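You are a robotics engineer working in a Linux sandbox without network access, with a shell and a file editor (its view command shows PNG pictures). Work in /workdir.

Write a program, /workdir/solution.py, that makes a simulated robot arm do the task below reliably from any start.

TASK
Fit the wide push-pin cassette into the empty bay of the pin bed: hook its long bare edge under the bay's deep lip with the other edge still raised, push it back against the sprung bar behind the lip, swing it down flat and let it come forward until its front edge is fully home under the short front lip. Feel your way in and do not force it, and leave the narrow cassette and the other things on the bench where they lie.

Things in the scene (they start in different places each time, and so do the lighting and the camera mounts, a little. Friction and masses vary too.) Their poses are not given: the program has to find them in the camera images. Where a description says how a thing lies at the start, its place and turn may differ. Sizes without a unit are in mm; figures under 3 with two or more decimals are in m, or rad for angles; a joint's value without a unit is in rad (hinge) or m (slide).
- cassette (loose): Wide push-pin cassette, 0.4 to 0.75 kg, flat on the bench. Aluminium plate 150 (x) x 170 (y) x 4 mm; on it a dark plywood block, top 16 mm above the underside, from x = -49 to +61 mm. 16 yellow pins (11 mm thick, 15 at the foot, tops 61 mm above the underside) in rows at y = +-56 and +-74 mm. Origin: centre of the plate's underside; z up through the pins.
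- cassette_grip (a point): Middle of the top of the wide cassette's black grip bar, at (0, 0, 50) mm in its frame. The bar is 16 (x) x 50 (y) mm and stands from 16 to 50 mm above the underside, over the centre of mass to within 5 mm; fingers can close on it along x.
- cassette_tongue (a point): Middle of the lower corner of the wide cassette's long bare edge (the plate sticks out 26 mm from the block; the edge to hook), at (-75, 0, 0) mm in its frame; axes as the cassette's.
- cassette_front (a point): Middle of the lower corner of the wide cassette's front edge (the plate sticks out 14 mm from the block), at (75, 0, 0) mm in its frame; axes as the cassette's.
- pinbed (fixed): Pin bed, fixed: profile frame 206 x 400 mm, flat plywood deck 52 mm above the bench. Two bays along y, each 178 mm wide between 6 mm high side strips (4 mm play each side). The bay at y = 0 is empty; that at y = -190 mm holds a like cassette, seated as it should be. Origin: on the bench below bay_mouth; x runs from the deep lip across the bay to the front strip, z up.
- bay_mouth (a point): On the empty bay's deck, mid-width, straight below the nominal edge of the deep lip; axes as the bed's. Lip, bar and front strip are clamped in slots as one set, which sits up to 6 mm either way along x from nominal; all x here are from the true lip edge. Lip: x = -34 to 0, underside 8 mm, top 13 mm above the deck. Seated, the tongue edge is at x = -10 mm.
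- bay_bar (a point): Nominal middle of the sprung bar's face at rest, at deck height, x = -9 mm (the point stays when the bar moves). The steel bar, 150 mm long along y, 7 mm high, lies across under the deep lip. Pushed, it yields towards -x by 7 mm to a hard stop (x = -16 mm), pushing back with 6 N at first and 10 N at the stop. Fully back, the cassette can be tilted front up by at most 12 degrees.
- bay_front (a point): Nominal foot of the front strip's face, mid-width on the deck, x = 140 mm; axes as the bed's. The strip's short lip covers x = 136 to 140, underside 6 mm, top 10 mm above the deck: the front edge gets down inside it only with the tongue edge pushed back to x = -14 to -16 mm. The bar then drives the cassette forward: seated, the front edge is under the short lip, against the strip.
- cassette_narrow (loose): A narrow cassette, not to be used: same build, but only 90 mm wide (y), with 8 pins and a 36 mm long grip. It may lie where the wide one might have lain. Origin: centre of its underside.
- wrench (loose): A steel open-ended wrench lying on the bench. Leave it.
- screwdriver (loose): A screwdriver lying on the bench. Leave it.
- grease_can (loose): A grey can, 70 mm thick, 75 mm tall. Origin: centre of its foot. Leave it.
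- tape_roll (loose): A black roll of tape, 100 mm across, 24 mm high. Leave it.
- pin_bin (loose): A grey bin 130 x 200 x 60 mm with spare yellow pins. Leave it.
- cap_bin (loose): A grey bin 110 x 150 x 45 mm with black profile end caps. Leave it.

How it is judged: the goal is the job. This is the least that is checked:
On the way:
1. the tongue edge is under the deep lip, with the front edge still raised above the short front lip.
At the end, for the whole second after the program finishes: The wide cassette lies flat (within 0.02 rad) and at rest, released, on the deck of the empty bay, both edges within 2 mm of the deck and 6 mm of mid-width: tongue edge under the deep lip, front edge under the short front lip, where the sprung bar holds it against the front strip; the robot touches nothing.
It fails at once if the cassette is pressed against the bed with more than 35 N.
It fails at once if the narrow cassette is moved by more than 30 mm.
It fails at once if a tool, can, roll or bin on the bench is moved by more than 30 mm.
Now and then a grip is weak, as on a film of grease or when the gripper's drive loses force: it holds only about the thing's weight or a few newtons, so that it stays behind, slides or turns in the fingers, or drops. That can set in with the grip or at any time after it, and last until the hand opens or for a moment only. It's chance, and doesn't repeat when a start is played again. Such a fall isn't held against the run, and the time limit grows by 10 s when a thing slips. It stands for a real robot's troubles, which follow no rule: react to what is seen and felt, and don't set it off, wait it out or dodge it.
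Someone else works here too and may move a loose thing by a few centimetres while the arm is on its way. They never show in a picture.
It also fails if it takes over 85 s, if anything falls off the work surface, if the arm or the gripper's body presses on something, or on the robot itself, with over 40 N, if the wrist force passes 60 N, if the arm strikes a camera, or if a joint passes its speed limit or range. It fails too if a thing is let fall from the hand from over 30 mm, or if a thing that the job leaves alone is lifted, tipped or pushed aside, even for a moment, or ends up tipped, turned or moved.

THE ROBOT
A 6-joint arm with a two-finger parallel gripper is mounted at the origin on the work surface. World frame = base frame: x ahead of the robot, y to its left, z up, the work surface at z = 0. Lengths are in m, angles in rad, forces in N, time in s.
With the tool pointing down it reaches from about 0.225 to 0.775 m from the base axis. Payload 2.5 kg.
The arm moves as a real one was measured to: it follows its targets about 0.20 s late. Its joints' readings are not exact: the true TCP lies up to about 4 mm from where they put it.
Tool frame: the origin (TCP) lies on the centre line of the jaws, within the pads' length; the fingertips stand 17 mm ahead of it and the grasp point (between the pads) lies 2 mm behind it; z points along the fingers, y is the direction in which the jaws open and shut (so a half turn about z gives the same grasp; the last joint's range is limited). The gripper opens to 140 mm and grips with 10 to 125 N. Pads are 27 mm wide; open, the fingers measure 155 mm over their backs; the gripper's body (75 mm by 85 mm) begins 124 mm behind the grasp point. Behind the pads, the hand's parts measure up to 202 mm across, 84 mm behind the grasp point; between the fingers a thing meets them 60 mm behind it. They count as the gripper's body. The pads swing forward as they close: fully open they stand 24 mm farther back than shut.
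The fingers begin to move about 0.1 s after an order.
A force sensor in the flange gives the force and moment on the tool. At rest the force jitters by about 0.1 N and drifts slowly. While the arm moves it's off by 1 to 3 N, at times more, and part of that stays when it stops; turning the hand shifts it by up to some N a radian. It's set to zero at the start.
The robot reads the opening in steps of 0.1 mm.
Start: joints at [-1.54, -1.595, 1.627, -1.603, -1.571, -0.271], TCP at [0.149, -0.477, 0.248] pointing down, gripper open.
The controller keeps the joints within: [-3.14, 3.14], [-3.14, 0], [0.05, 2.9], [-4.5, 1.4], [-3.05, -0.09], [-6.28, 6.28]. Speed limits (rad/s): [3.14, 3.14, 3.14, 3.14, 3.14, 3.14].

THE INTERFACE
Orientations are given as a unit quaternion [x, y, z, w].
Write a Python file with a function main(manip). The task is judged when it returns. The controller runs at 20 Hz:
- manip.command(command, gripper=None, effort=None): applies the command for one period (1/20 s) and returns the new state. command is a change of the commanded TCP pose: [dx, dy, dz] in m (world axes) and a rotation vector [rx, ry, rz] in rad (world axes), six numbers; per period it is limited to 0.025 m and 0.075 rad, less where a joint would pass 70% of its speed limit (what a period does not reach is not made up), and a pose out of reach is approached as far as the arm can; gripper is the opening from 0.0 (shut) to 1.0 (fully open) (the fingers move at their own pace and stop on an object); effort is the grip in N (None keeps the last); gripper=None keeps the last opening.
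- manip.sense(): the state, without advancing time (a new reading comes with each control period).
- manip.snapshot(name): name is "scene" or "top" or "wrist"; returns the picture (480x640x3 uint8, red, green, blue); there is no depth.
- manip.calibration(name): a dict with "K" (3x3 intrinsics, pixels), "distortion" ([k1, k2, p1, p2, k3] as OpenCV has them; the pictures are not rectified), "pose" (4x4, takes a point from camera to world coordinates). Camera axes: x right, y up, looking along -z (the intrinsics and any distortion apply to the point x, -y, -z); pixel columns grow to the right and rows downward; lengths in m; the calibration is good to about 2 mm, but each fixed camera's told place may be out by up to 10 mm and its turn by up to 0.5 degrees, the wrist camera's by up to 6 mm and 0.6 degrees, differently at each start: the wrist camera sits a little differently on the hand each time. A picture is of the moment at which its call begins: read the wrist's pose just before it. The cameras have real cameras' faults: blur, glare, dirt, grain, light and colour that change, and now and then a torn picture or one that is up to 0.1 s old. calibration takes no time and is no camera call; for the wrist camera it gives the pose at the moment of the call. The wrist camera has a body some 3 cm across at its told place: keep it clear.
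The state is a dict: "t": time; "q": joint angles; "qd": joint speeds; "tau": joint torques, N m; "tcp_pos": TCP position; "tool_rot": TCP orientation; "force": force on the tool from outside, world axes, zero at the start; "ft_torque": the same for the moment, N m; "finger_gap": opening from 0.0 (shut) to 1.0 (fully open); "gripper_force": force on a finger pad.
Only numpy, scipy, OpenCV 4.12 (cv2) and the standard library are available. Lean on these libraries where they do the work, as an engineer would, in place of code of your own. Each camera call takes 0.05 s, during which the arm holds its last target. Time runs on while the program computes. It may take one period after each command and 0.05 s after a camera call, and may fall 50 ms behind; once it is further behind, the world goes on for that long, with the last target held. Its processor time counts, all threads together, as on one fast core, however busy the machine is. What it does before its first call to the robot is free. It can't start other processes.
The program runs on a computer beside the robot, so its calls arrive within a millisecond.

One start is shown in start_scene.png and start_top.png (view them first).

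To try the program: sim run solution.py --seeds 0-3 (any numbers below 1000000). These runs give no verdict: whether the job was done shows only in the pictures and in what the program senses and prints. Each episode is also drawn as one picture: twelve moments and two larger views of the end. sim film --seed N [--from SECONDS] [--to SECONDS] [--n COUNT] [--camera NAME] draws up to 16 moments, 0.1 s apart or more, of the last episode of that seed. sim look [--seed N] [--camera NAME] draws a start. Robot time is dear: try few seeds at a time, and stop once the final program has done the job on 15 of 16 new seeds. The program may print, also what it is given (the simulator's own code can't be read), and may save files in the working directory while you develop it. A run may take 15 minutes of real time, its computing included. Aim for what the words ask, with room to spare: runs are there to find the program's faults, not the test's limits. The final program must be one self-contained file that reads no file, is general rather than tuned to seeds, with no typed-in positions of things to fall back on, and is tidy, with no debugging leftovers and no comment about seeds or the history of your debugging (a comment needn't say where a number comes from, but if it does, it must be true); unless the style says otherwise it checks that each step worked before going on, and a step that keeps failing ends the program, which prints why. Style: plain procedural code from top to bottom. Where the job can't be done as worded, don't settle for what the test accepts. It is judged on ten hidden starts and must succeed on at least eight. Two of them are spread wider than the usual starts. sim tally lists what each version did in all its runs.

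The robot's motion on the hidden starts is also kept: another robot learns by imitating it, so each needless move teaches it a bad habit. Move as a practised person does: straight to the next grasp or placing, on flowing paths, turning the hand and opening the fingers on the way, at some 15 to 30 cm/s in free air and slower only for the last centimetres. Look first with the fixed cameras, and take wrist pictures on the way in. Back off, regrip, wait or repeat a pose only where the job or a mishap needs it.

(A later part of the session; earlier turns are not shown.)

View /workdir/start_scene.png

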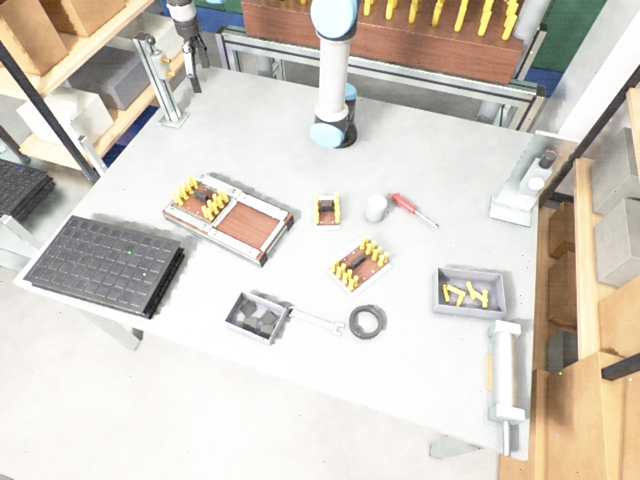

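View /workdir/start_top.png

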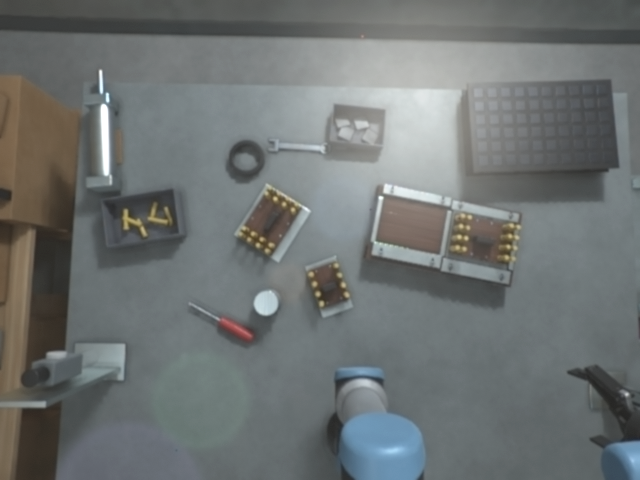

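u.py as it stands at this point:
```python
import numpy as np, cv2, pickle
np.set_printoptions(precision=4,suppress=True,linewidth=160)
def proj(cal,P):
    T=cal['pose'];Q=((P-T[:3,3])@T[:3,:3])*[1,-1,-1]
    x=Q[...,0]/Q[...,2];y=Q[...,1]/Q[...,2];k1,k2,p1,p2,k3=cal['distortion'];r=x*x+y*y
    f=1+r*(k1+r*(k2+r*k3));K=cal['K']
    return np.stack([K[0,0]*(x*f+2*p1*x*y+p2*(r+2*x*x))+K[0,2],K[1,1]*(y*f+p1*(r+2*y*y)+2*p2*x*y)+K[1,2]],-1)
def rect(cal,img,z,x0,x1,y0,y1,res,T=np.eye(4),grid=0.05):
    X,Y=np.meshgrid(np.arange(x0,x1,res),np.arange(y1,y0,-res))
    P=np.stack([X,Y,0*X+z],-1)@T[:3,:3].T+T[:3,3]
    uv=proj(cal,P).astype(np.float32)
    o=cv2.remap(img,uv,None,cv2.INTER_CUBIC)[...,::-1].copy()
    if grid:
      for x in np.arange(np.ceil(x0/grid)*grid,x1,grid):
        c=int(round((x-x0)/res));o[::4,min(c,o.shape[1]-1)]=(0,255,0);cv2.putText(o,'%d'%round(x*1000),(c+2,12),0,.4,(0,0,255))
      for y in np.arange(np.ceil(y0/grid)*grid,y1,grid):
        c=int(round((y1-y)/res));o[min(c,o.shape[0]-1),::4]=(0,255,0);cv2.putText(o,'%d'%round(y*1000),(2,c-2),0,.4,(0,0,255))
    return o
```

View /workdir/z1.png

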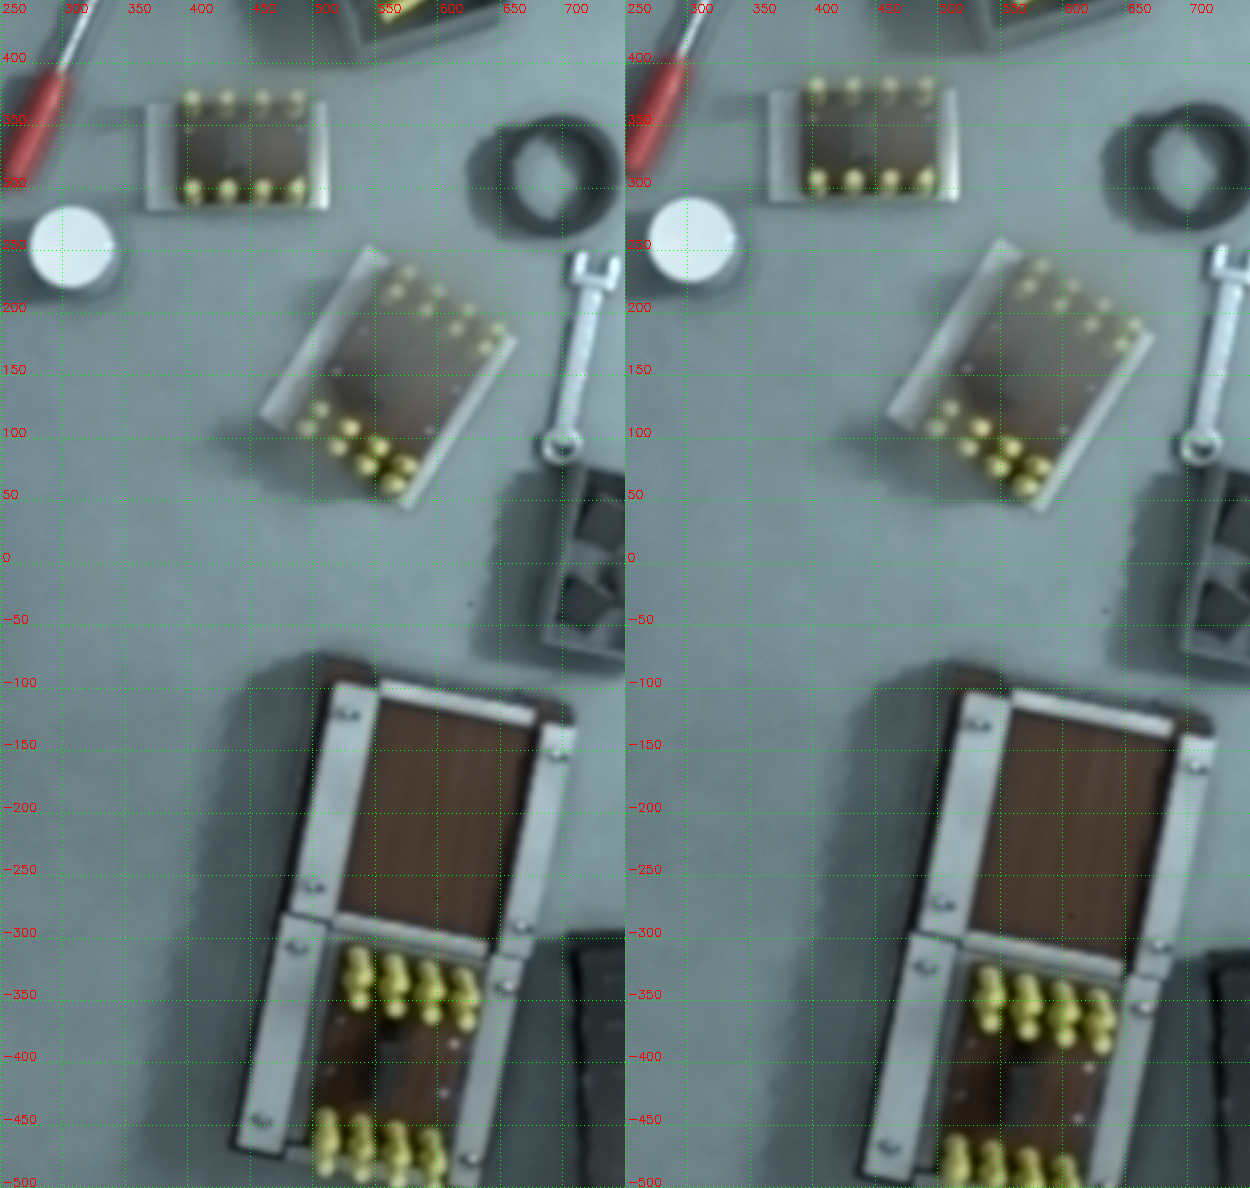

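```bash
cd /workdir; cat > ex1.py <<'E'
import numpy as np, cv2, pickle
from scipy.spatial.transform import Rotation as Ro
def main(m):
    s=m.sense(); st={'p':s['tcp_pos'].copy(),'R':Ro.from_quat(s['tool_rot'])}
    log=[];pics=[]
    def step(p,R,g=None,e=None):
        s=m.command(np.r_[p-st['p'],(R*st['R'].inv()).as_rotvec()],g,e);st['p']=p;st['R']=R
        log.append(dict(s,cp=p,cR=R.as_quat()));return s
    def go(p,R,T,g=None,e=None):
        p0,R0=st['p'],st['R'];n=int(T*20);rv=(R*R0.inv()).as_rotvec()
        for i in range(1,n+1):
            u=i/n;u=u*u*(3-2*u);step(p0+(np.array(p)-p0)*u,Ro.from_rotvec(rv*u)*R0,g,e)
    def wait(T,g=None,e=None): go(st['p'],st['R'],T,g,e)
    def pic(tag):
        pics.append((tag,m.sense(),m.calibration('wrist'),m.snapshot('wrist')))
    def down(yaw): return Ro.from_euler('z',yaw-np.pi/2)*Ro.from_euler('x',np.pi)
    cy,by=np.radians(-33.4),np.radians(-11.8)
    c=np.array([.56,.148,0]);b=np.array([.535,-.193,0]);bx=np.array([np.cos(by),np.sin(by),0])
    go(b+bx*.07+[0,0,.25],down(by),2.5,.4);wait(.5);pic('bed_high')
    go(b+bx*.07+[0,0,.14],down(by),1);wait(.5);pic('bed_low')
    go(b+bx*.07+[0,0,.22],down(by),.8)
    go(c+[0,0,.22],down(cy),1.8);wait(.5);pic('c22')
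    go(c+[0,0,.14],down(cy),.8);wait(.5);pic('c14')
    go(c+[0,0,.08],down(cy),.8);wait(.5);pic('c08')
    go(c+[0,0,.04],down(cy),.8);wait(.5);pic('c04')
    wait(1.2,0,100);pic('closed')
    go(c+[0,0,.14],down(cy),1);wait(.5);pic('lifted')
    go(b+bx*.10+[0,0,.14],down(by),2);wait(.5);pic('hover')
    go(b+bx*.10+[0,0,.125],Ro.from_euler('z',by)*Ro.from_euler('y',-.12)*down(0),1);wait(.5);pic('hover_tilt')
    go(b+bx*.10+[0,0,.16],down(by),.7)
    go(b+bx*.10+[0,0,.16],down(by+np.pi/2),1.8);wait(.3);pic('quarter')
    go(b+bx*.10+[0,0,.16],down(by+np.pi),1.8)
    go(b+bx*.10+[0,0,.13],down(by+np.pi),.7);wait(.5);pic('hover_flip')
    pickle.dump((log,pics),open('d/ex1.pkl','wb'))
E
sim run ex1.py --seeds 0; python3 -c "
from u import *
log,pics=pickle.load(open('d/ex1.pkl','rb'))
I=[p[3][...,::-1] for p in pics]
for p in pics: print(p[0],p[1]['tcp_pos'],p[1]['force'],p[1]['ft_torque'],p[1]['finger_gap'],p[1]['gripper_force'],p[1]['q'][5])
cv2.imwrite('m.png',np.vstack([np.hstack(I[0:3]),np.hstack(I[3:6])]))
cv2.imwrite('m2.png',np.vstack([np.hstack(I[6:9]),np.hstack(I[9:12])]))"
```

View /workdir/m.png

View /workdir/m2.png

```text
seed 0: ran (25.9 s)
  peaks (forces smoothed over 0.04 s; joint_speed as a share of its limit): {'wrist_N': 7.16, 'joint_speed': 0.41}
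seed 0 drawn, picture: /workdir/pics/film_2_0.png
1 run
bed_high [ 0.6034 -0.2074  0.25  ] [ 3.4812 -2.2595 -0.0874] [-0.0909 -0.1103  0.003 ] 0.4001714285714285 0.0 1.234032
bed_low [ 0.6035 -0.2073  0.1401] [ 3.8185 -1.6537  0.2507] [-0.0695 -0.1225  0.0101] 0.4001714285714285 0.0 1.234308
c22 [0.56   0.1479 0.22  ] [ 6.1535 -4.4109 -0.1332] [-0.1659 -0.2153  0.0123] 0.4001714285714285 0.0 2.178252
c14 [0.56   0.148  0.1401] [ 5.5655 -4.4253  0.3041] [-0.1746 -0.1931 -0.0001] 0.4001714285714285 0.0 2.1786600000000003
c08 [0.56   0.148  0.0801] [ 5.8799 -4.1321  0.4451] [-0.1719 -0.21    0.0204] 0.4001714285714285 0.0 2.1786600000000003
c04 [0.56   0.148  0.0401] [ 5.9039 -4.2612  0.397 ] [-0.1579 -0.2018  0.0214] 0.4001714285714285 0.0 2.1786600000000003
closed [0.5604 0.1479 0.0405] [ 6.1084 -4.7984  5.3755] [-0.3231 -0.1624  0.2343] 0.0830142857142857 98.55269066697701 2.17848
lifted [0.5596 0.148  0.1393] [ 5.6496 -4.3203 -6.7882] [-0.1616 -0.1691  0.0087] 0.0830142857142857 97.58703629955335 2.1786600000000003
hover [ 0.6325 -0.2131  0.1392] [ 3.9644 -1.3296 -6.2531] [-0.0732 -0.0987 -0.0058] 0.0830142857142857 97.57832296294282 1.24974
hover_tilt [ 0.6324 -0.2132  0.1242] [ 3.9197 -1.9101 -5.6345] [0.0236 0.3792 0.0047] 0.0830142857142857 97.61709952237652 1.2317040000000001
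quarter [ 0.6326 -0.2133  0.1592] [-8.223  -2.4926 -7.1282] [-0.1224  0.2944  0.0709] 0.0830142857142857 97.57961218965647 -0.316824
hover_flip [ 0.6325 -0.2132  0.1293] [ -6.8921 -15.0627  -6.048 ] [-0.5388  0.2249  0.1426] 0.0830142857142857 97.59152430344784 -1.8921240000000001
```

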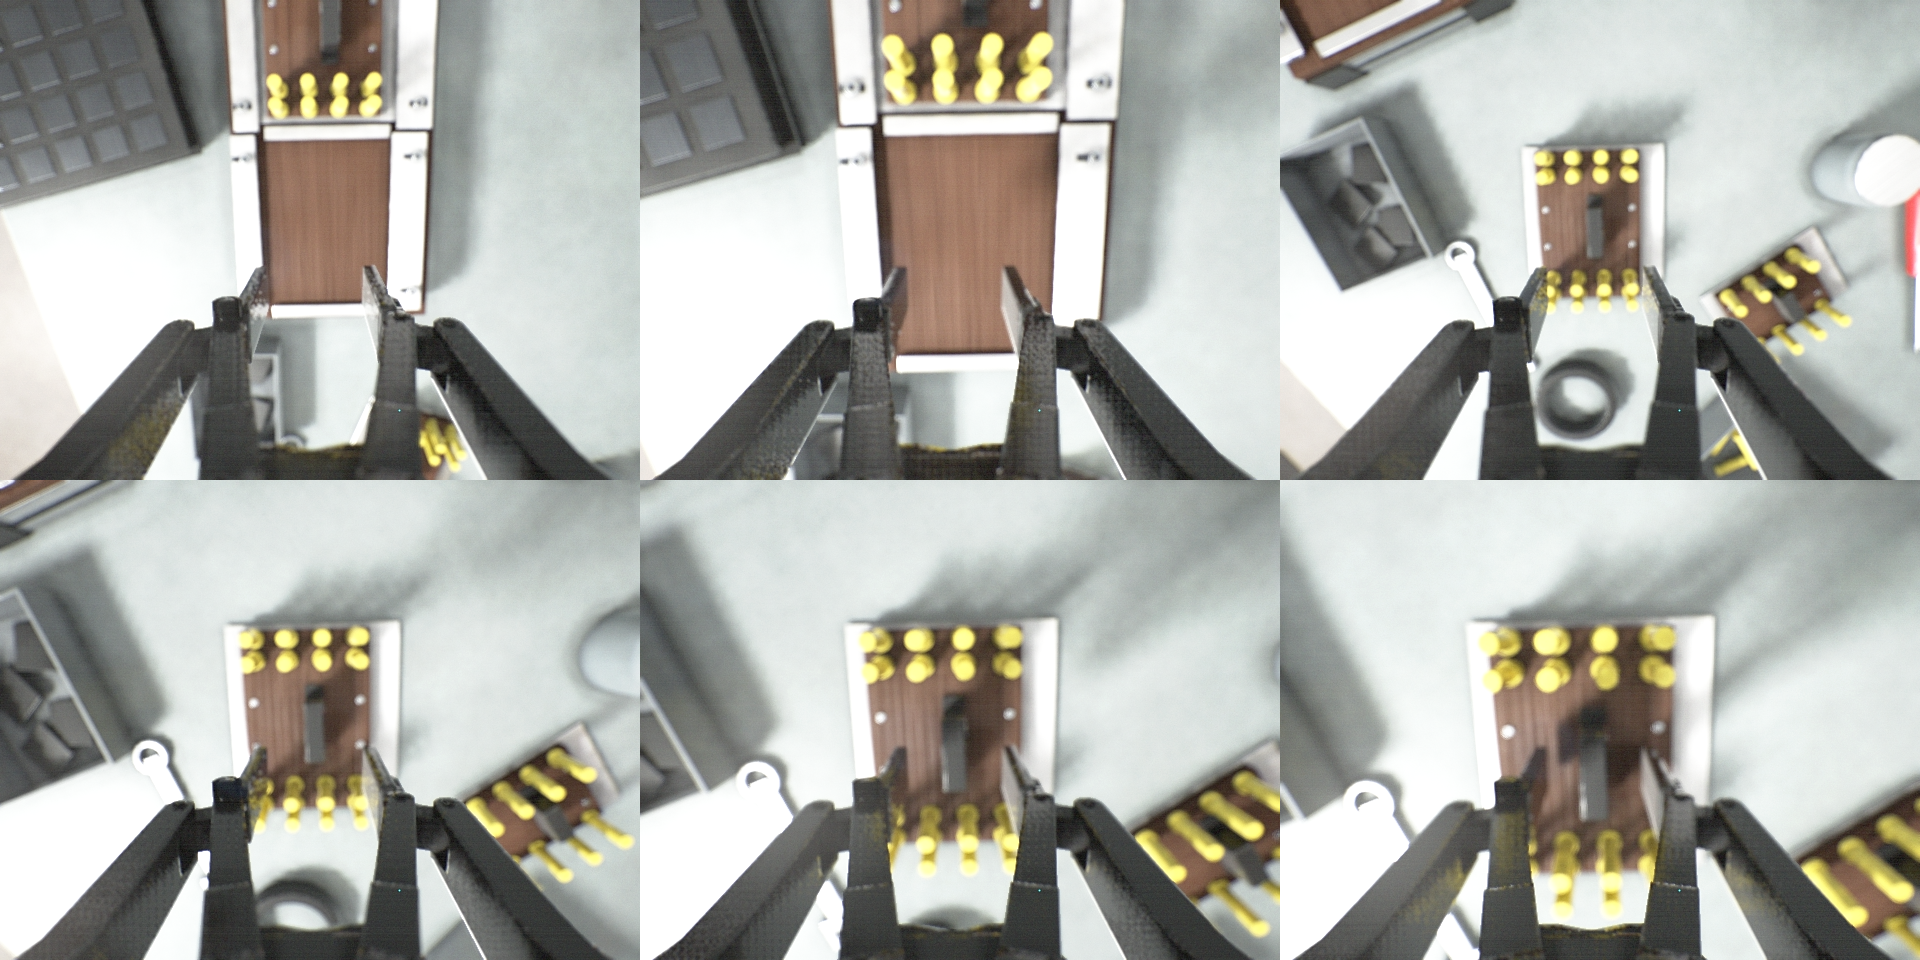

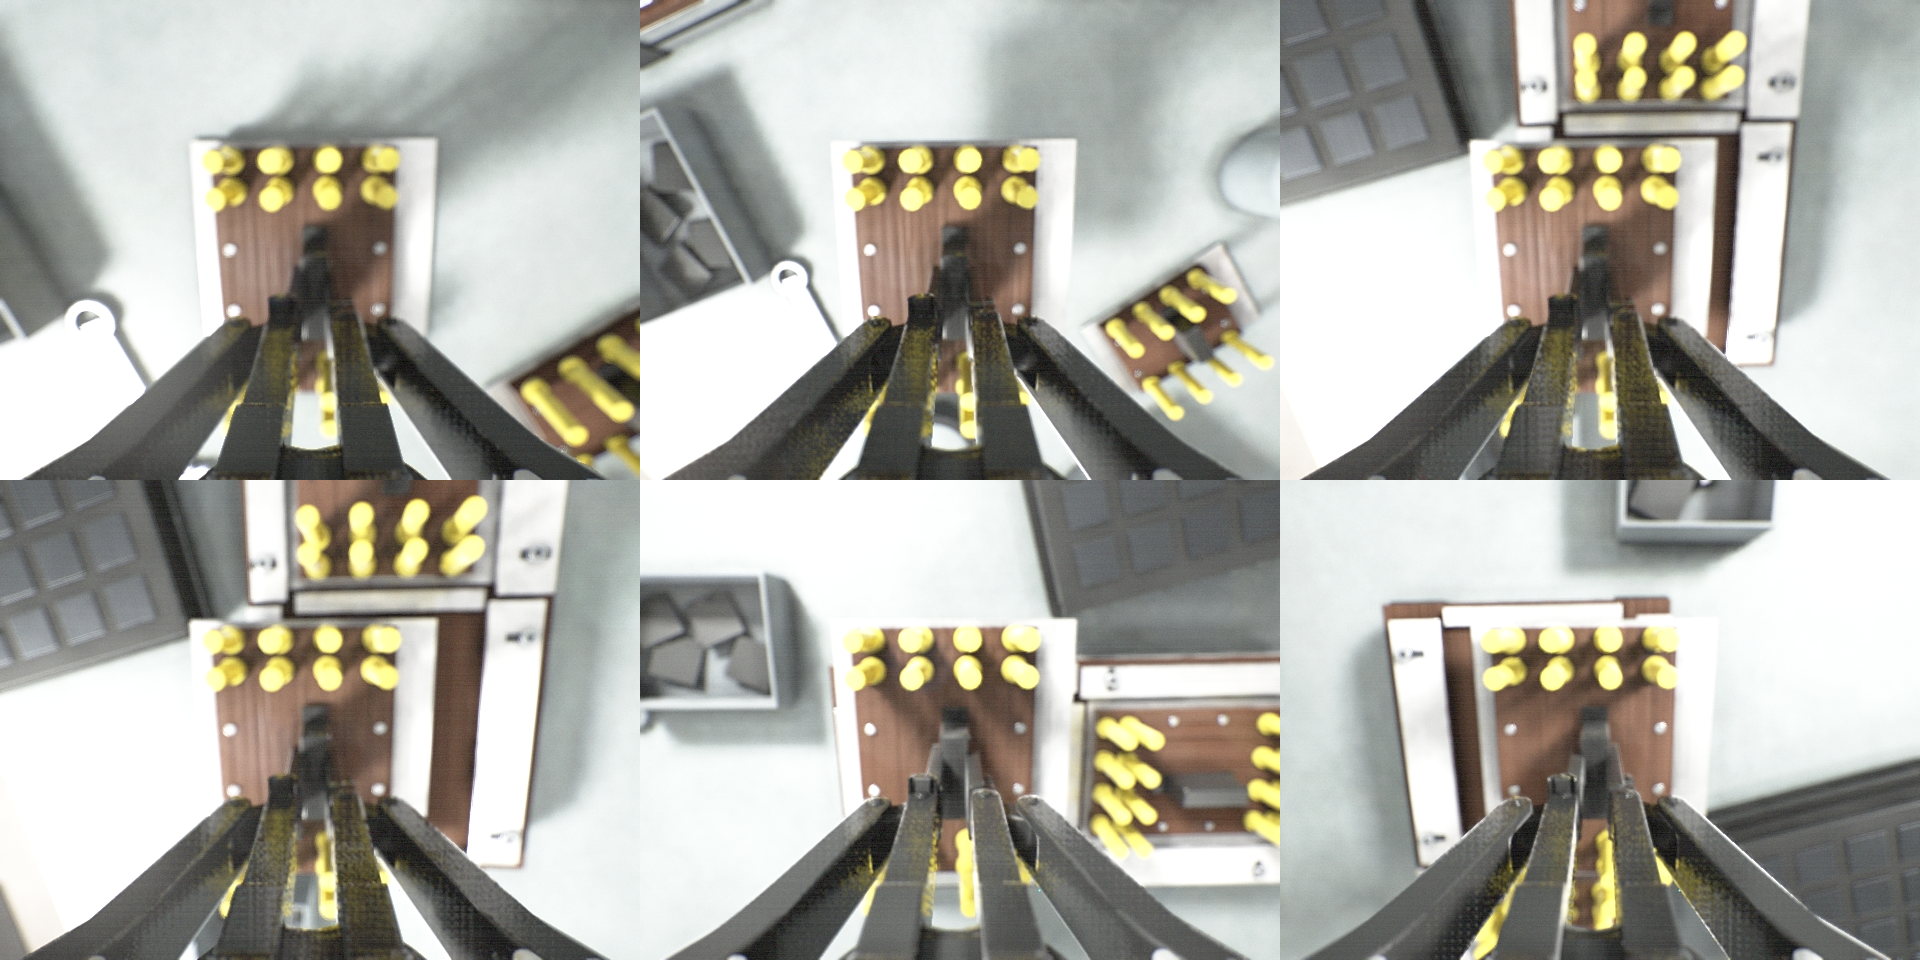

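```bash
cd /workdir; python3 -c "
from u import *
from scipy.spatial.transform import Rotation as Ro
log,pics=pickle.load(open('d/ex1.pkl','rb'))
def T(x,y,a):
    t=np.eye(4);t[:3,:3]=Ro.from_euler('z',a,degrees=True).as_matrix();t[:2,3]=x,y;return t
P={p[0]:p for p in pics}
C=T(.56,.148,-33.4);B=T(.535,-.193,-11.8)
r=lambda n,z:rect(P[n][2],P[n][3],z,-.1,.1,-.11,.11,.00035,C,.02)
cv2.imwrite('z1.png',np.vstack([np.hstack([r('c14',.004),r('c14',.016),r('c14',.061)]),np.hstack([r('c04',.004),r('c04',.016),r('c04',.061)])]))
r=lambda n,z:rect(P[n][2],P[n][3],z,-.06,.19,-.2,.13,.0003,B,.02)
cv2.imwrite('z2.png',np.hstack([r('bed_low',.062),r('bed_high',.062)]))
import matplotlib; matplotlib.use('Agg'); import matplotlib.pyplot as plt
t=np.array([l['t'] for l in log]);f,a=plt.subplots(5,1,figsize=(18,14))
a[0].plot(t,[l['tcp_pos']-l['cp'] for l in log]);a[1].plot(t,[l['force'] for l in log]);a[2].plot(t,[l['ft_torque'] for l in log]);a[3].plot(t,[l['finger_gap'] for l in log]);a[4].plot(t,[l['gripper_force'] for l in log]);plt.savefig('m.png')
"
```

View /workdir/z1.png

View /workdir/z2.png

```text
Traceback (most recent call last):
  File "<string>", line 13, in <module>
    import matplotlib; matplotlib.use('Agg'); import matplotlib.pyplot as plt
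    ^^^^^^^^^^^^^^^^^
ModuleNotFoundError: No module named 'matplotlib'
```

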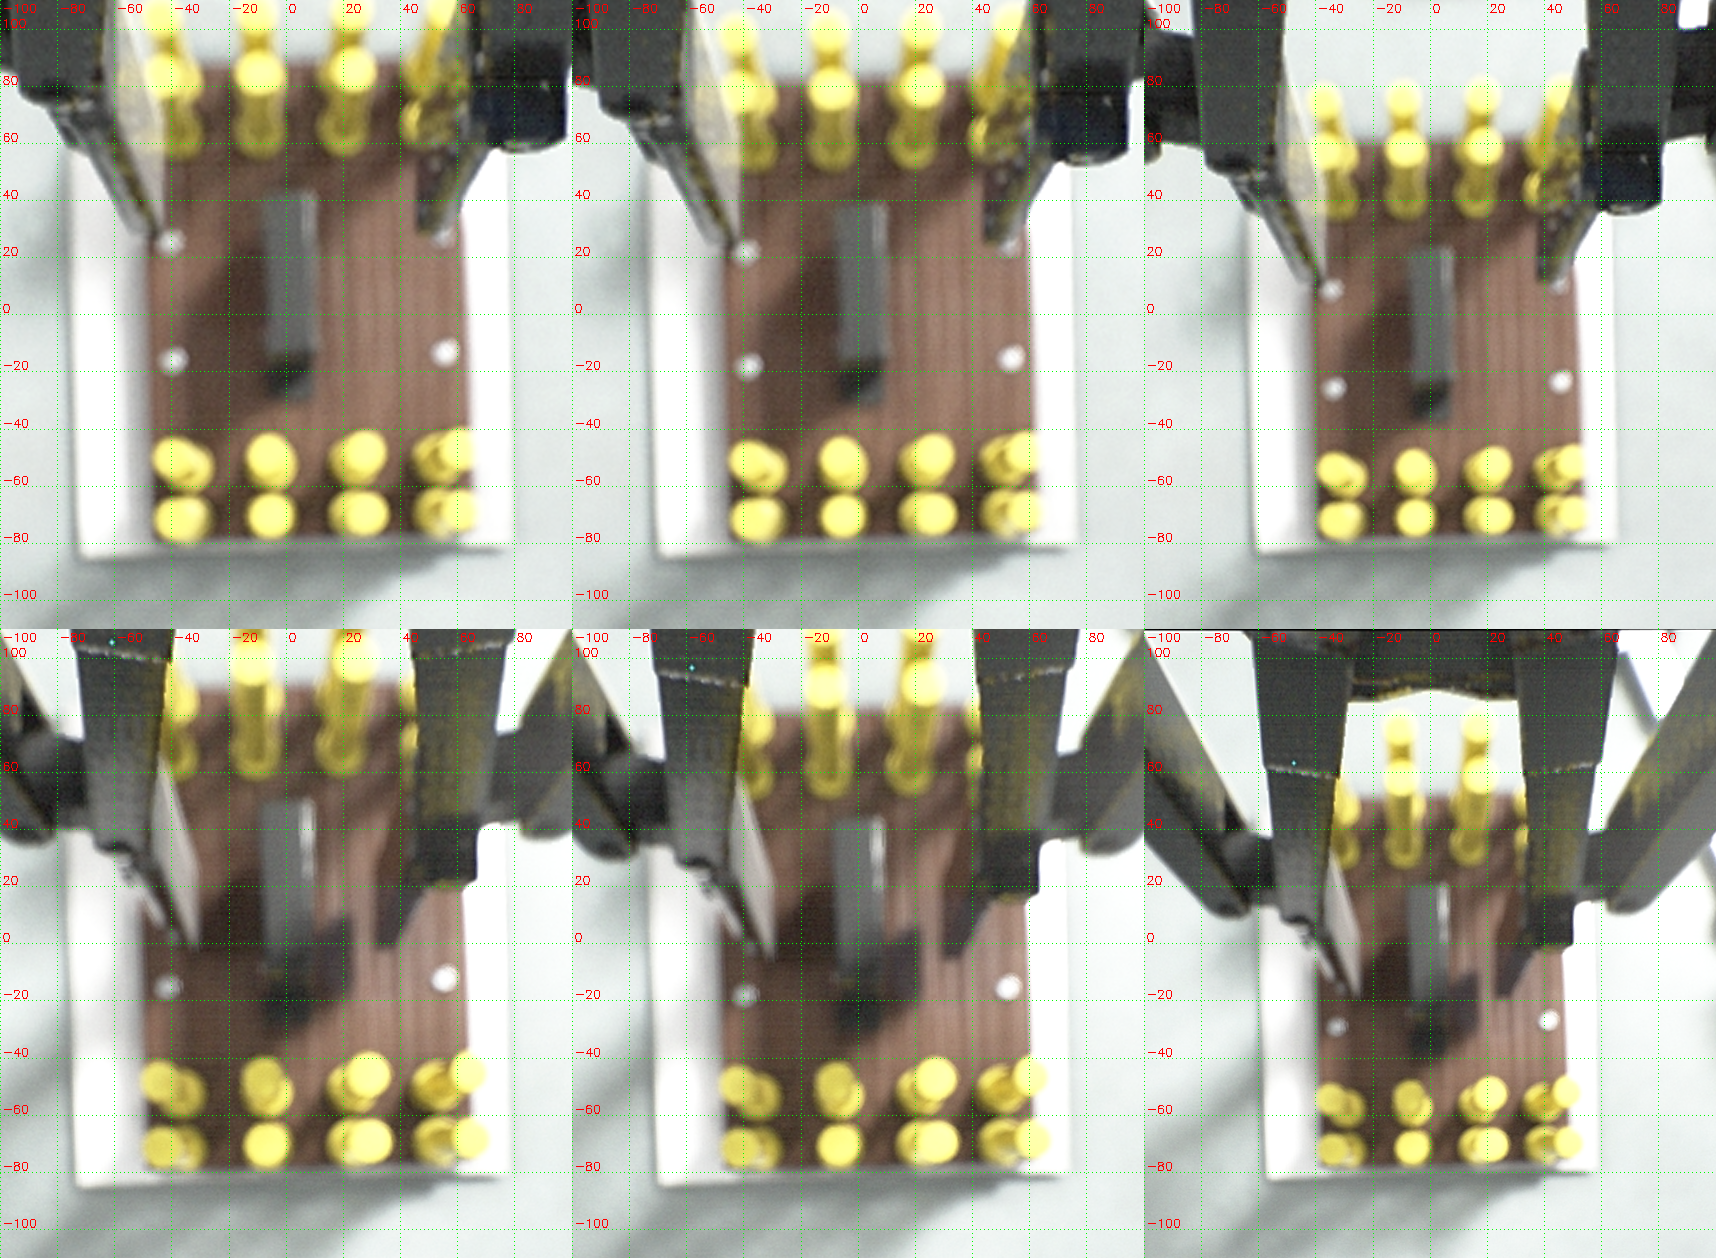

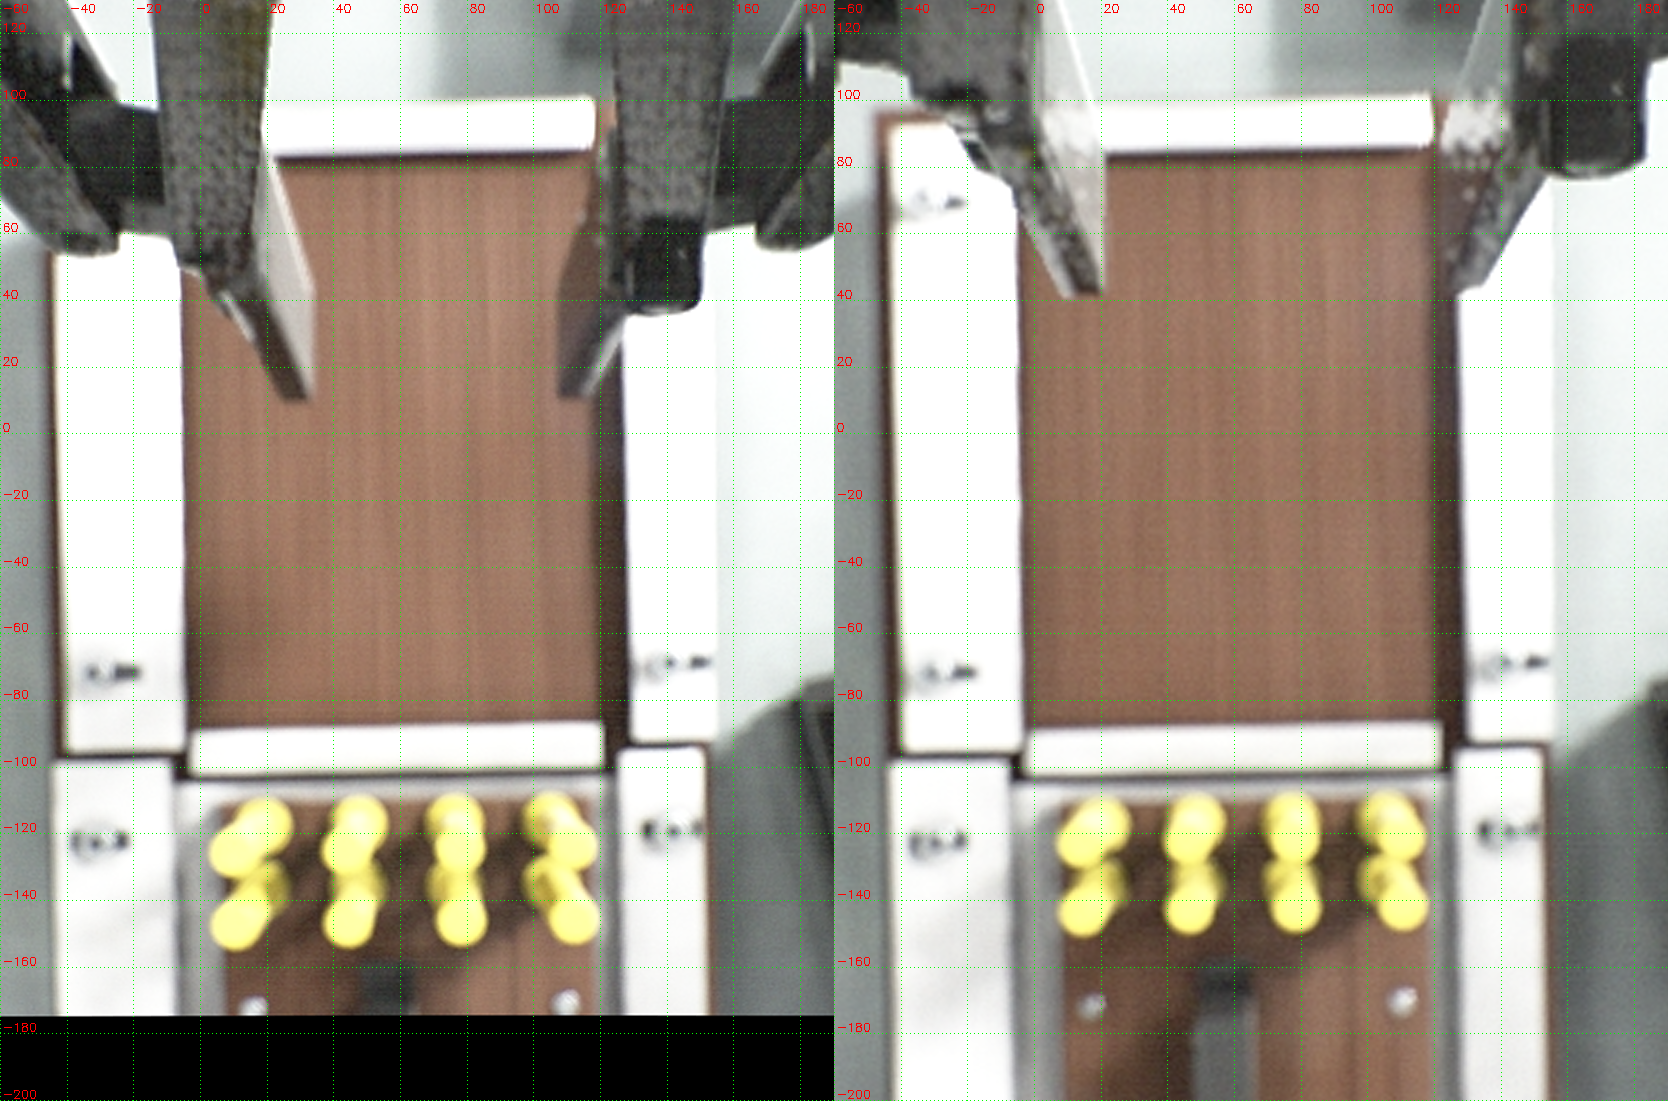

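```bash
cd /workdir; cat >> u.py <<'E'
def plot(t,series,fn,W=1700,H=230):
    rows=[]
    for name,Y in series:
        Y=np.array(Y,float).reshape(len(t),-1);im=np.full((H,W,3),255,np.uint8)
        lo,hi=np.nanmin(Y),np.nanmax(Y);hi+=1e-9
        X=lambda v:60+(v-t[0])/(t[-1]-t[0])*(W-70);V=lambda v:H-15-(v-lo)/(hi-lo)*(H-30)
        stp=10**np.floor(np.log10((hi-lo)/2));stp*=(2 if (hi-lo)/stp>10 else 1)
        for v in np.arange(np.ceil(lo/stp)*stp,hi,stp):
            cv2.line(im,(60,int(V(v))),(W,int(V(v))),(220,)*3);cv2.putText(im,'%.3g'%round(v,6),(2,int(V(v))+4),0,.4,(0,0,0))
        for v in np.arange(np.ceil(t[0]),t[-1]):
            cv2.line(im,(int(X(v)),0),(int(X(v)),H),(220,)*3);cv2.putText(im,'%d'%v,(int(X(v)),H-3),0,.4,(0,0,0))
        for k in range(Y.shape[1]):
            cv2.polylines(im,[np.c_[X(t),V(Y[:,k])].astype(np.int32)],False,[(0,0,220),(0,160,0),(220,0,0),(160,0,160)][k%4],1,cv2.LINE_AA)
        cv2.putText(im,name,(70,14),0,.5,(0,0,0));rows.append(im)
    cv2.imwrite(fn,np.vstack(rows))
E
python3 -c "
from u import *
log,pics=pickle.load(open('d/ex1.pkl','rb'))
t=np.array([l['t'] for l in log]);g=lambda k:np.array([l[k] for l in log])
plot(t,[('err',(g('tcp_pos')-g('cp'))*1e3),('F',g('force')),('M',g('ft_torque')),('gap',g('finger_gap')),('gf',g('gripper_force'))],'m.png')
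i=np.searchsorted(t,8.3)
for k in range(i,i+62): print('%.2f'%t[k],g('cp')[k,2].round(5),g('tcp_pos')[k,2].round(5),g('force')[k],g('finger_gap')[k].round(3),g('gripper_force')[k].round(1))
"
```

View /workdir/m.png

```text
8.30 0.15855 0.18535 [ 6.2489 -4.4551  0.5683] 0.4 0.0
8.35 0.1525 0.17841 [ 5.1628 -5.107   0.8356] 0.4 0.0
8.40 0.14738 0.17153 [ 5.6454 -4.3418  0.929 ] 0.4 0.0
8.45 0.14344 0.16494 [ 5.1461 -4.1529  0.5178] 0.4 0.0
8.50 0.1409 0.15883 [ 5.9159 -3.8608 -0.0377] 0.4 0.0
8.55 0.14 0.15348 [ 5.8174 -4.2899 -0.321 ] 0.4 0.0
8.60 0.14 0.1491 [ 6.0402 -4.7288 -0.6612] 0.4 0.0
8.65 0.14 0.14585 [ 5.7087 -5.0969 -0.5834] 0.4 0.0
8.70 0.14 0.14366 [ 5.7307 -4.4246  0.1332] 0.4 0.0
8.75 0.14 0.14231 [ 6.1523 -3.9696  0.0083] 0.4 0.0
8.80 0.14 0.1414 [ 6.0495 -4.1207  0.075 ] 0.4 0.0
8.85 0.14 0.14085 [ 5.7053 -3.9662  0.0649] 0.4 0.0
8.90 0.14 0.14052 [ 5.6865 -4.1522  0.1645] 0.4 0.0
8.95 0.14 0.14031 [ 5.4116 -4.1612  0.3837] 0.4 0.0
9.00 0.14 0.14019 [ 5.664  -4.2755  0.4504] 0.4 0.0
9.05 0.14 0.14011 [ 5.5655 -4.4253  0.3041] 0.4 0.0
9.15 0.13933 0.14004 [ 5.6383 -4.3569  0.4103] 0.4 0.0
9.20 0.13742 0.13997 [ 5.6394 -4.3994  0.468 ] 0.4 0.0
9.25 0.13446 0.13966 [ 5.5699 -4.2807  0.9088] 0.4 0.0
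9.30 0.13063 0.13885 [ 5.7276 -4.4077  0.7717] 0.4 0.0
9.35 0.12608 0.13733 [ 6.2717 -4.1951  0.6591] 0.4 0.0
9.40 0.12102 0.13499 [ 5.2988 -4.3516  1.1347] 0.4 0.0
9.45 0.1156 0.13196 [ 5.7663 -4.149   1.1332] 0.4 0.0
9.50 0.11 0.1282 [ 5.5458 -4.0714  0.6404] 0.4 0.0
9.55 0.1044 0.12386 [ 5.8461 -4.1653  0.4125] 0.4 0.0
9.60 0.09898 0.11908 [ 6.5763 -4.8205  1.4976] 0.4 0.0
9.65 0.09392 0.11401 [ 6.2216 -5.0485  0.7817] 0.4 0.0
9.70 0.08938 0.10881 [ 6.0296 -4.137   0.1492] 0.4 0.0
9.75 0.08554 0.10365 [ 5.6571 -4.6812  0.2657] 0.4 0.0
9.80 0.08258 0.0987 [ 5.8991 -4.0091  0.4336] 0.4 0.0
9.85 0.08067 0.09412 [ 5.8558 -4.1191  0.625 ] 0.4 0.0
9.90 0.08 0.09011 [ 5.2172 -3.9072 -0.1063] 0.4 0.0
9.95 0.08 0.08683 [ 5.6137 -4.0959 -0.1973] 0.4 0.0
10.00 0.08 0.08439 [ 5.6584 -4.0043 -0.4242] 0.4 0.0
10.05 0.08 0.08278 [ 5.5155 -3.6473 -0.1902] 0.4 0.0
10.10 0.08 0.0817 [ 5.9785 -3.9573  0.4441] 0.4 0.0
10.15 0.08 0.08104 [ 6.0737 -3.6768  0.2267] 0.4 0.0
10.20 0.08 0.08063 [ 5.8462 -4.0329  0.268 ] 0.4 0.0
10.25 0.08 0.08039 [ 5.6606 -4.0979  0.5487] 0.4 0.0
10.30 0.08 0.08023 [ 6.0034 -4.337   0.5078] 0.4 0.0
10.35 0.08 0.08014 [ 5.9594 -4.3464  0.369 ] 0.4 0.0
10.40 0.08 0.08008 [ 5.8799 -4.1321  0.4451] 0.4 0.0
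10.50 0.07955 0.08003 [ 5.9848 -4.0537  0.5659] 0.4 0.0
10.55 0.07828 0.07998 [ 6.023  -4.0739  0.5451] 0.4 0.0
10.60 0.07631 0.07977 [ 6.1928 -4.1854  0.8868] 0.4 0.0
10.65 0.07375 0.07923 [ 6.1599 -4.3654  1.0237] 0.4 0.0
10.70 0.07072 0.07822 [ 6.3523 -4.2916  1.1678] 0.4 0.0
10.75 0.06734 0.07669 [ 5.4828 -4.4609  1.0822] 0.4 0.0
10.80 0.06373 0.07464 [ 5.3406 -4.6715  0.821 ] 0.4 0.0
10.85 0.06 0.07209 [ 5.4781 -4.4117  0.4035] 0.4 0.0
10.90 0.05627 0.06924 [ 6.2659 -4.3641  0.4592] 0.4 0.0
10.95 0.05266 0.06606 [ 6.358  -4.4672  0.2608] 0.4 0.0
11.00 0.04928 0.06268 [ 6.0554 -4.2433 -0.0741] 0.4 0.0
11.05 0.04625 0.05922 [ 6.511  -4.0628  0.4335] 0.4 0.0
11.10 0.04369 0.05577 [ 5.7023 -4.9426 -0.0159] 0.4 0.0
11.15 0.04172 0.05247 [ 5.3249 -4.1347 -0.155 ] 0.4 0.0
11.20 0.04045 0.04942 [ 5.2647 -3.6911 -0.2526] 0.4 0.0
11.25 0.04 0.04675 [ 5.6443 -4.0728  0.2051] 0.4 0.0
11.30 0.04 0.0446 [ 5.3179 -4.5034  0.2929] 0.4 0.0
11.35 0.04 0.04293 [ 5.3412 -4.0965 -0.0007] 0.4 0.0
11.40 0.04 0.04183 [ 5.6597 -4.2881  0.1654] 0.4 0.0
11.45 0.04 0.04113 [ 5.6931 -4.2066 -0.1085] 0.4 0.0
```

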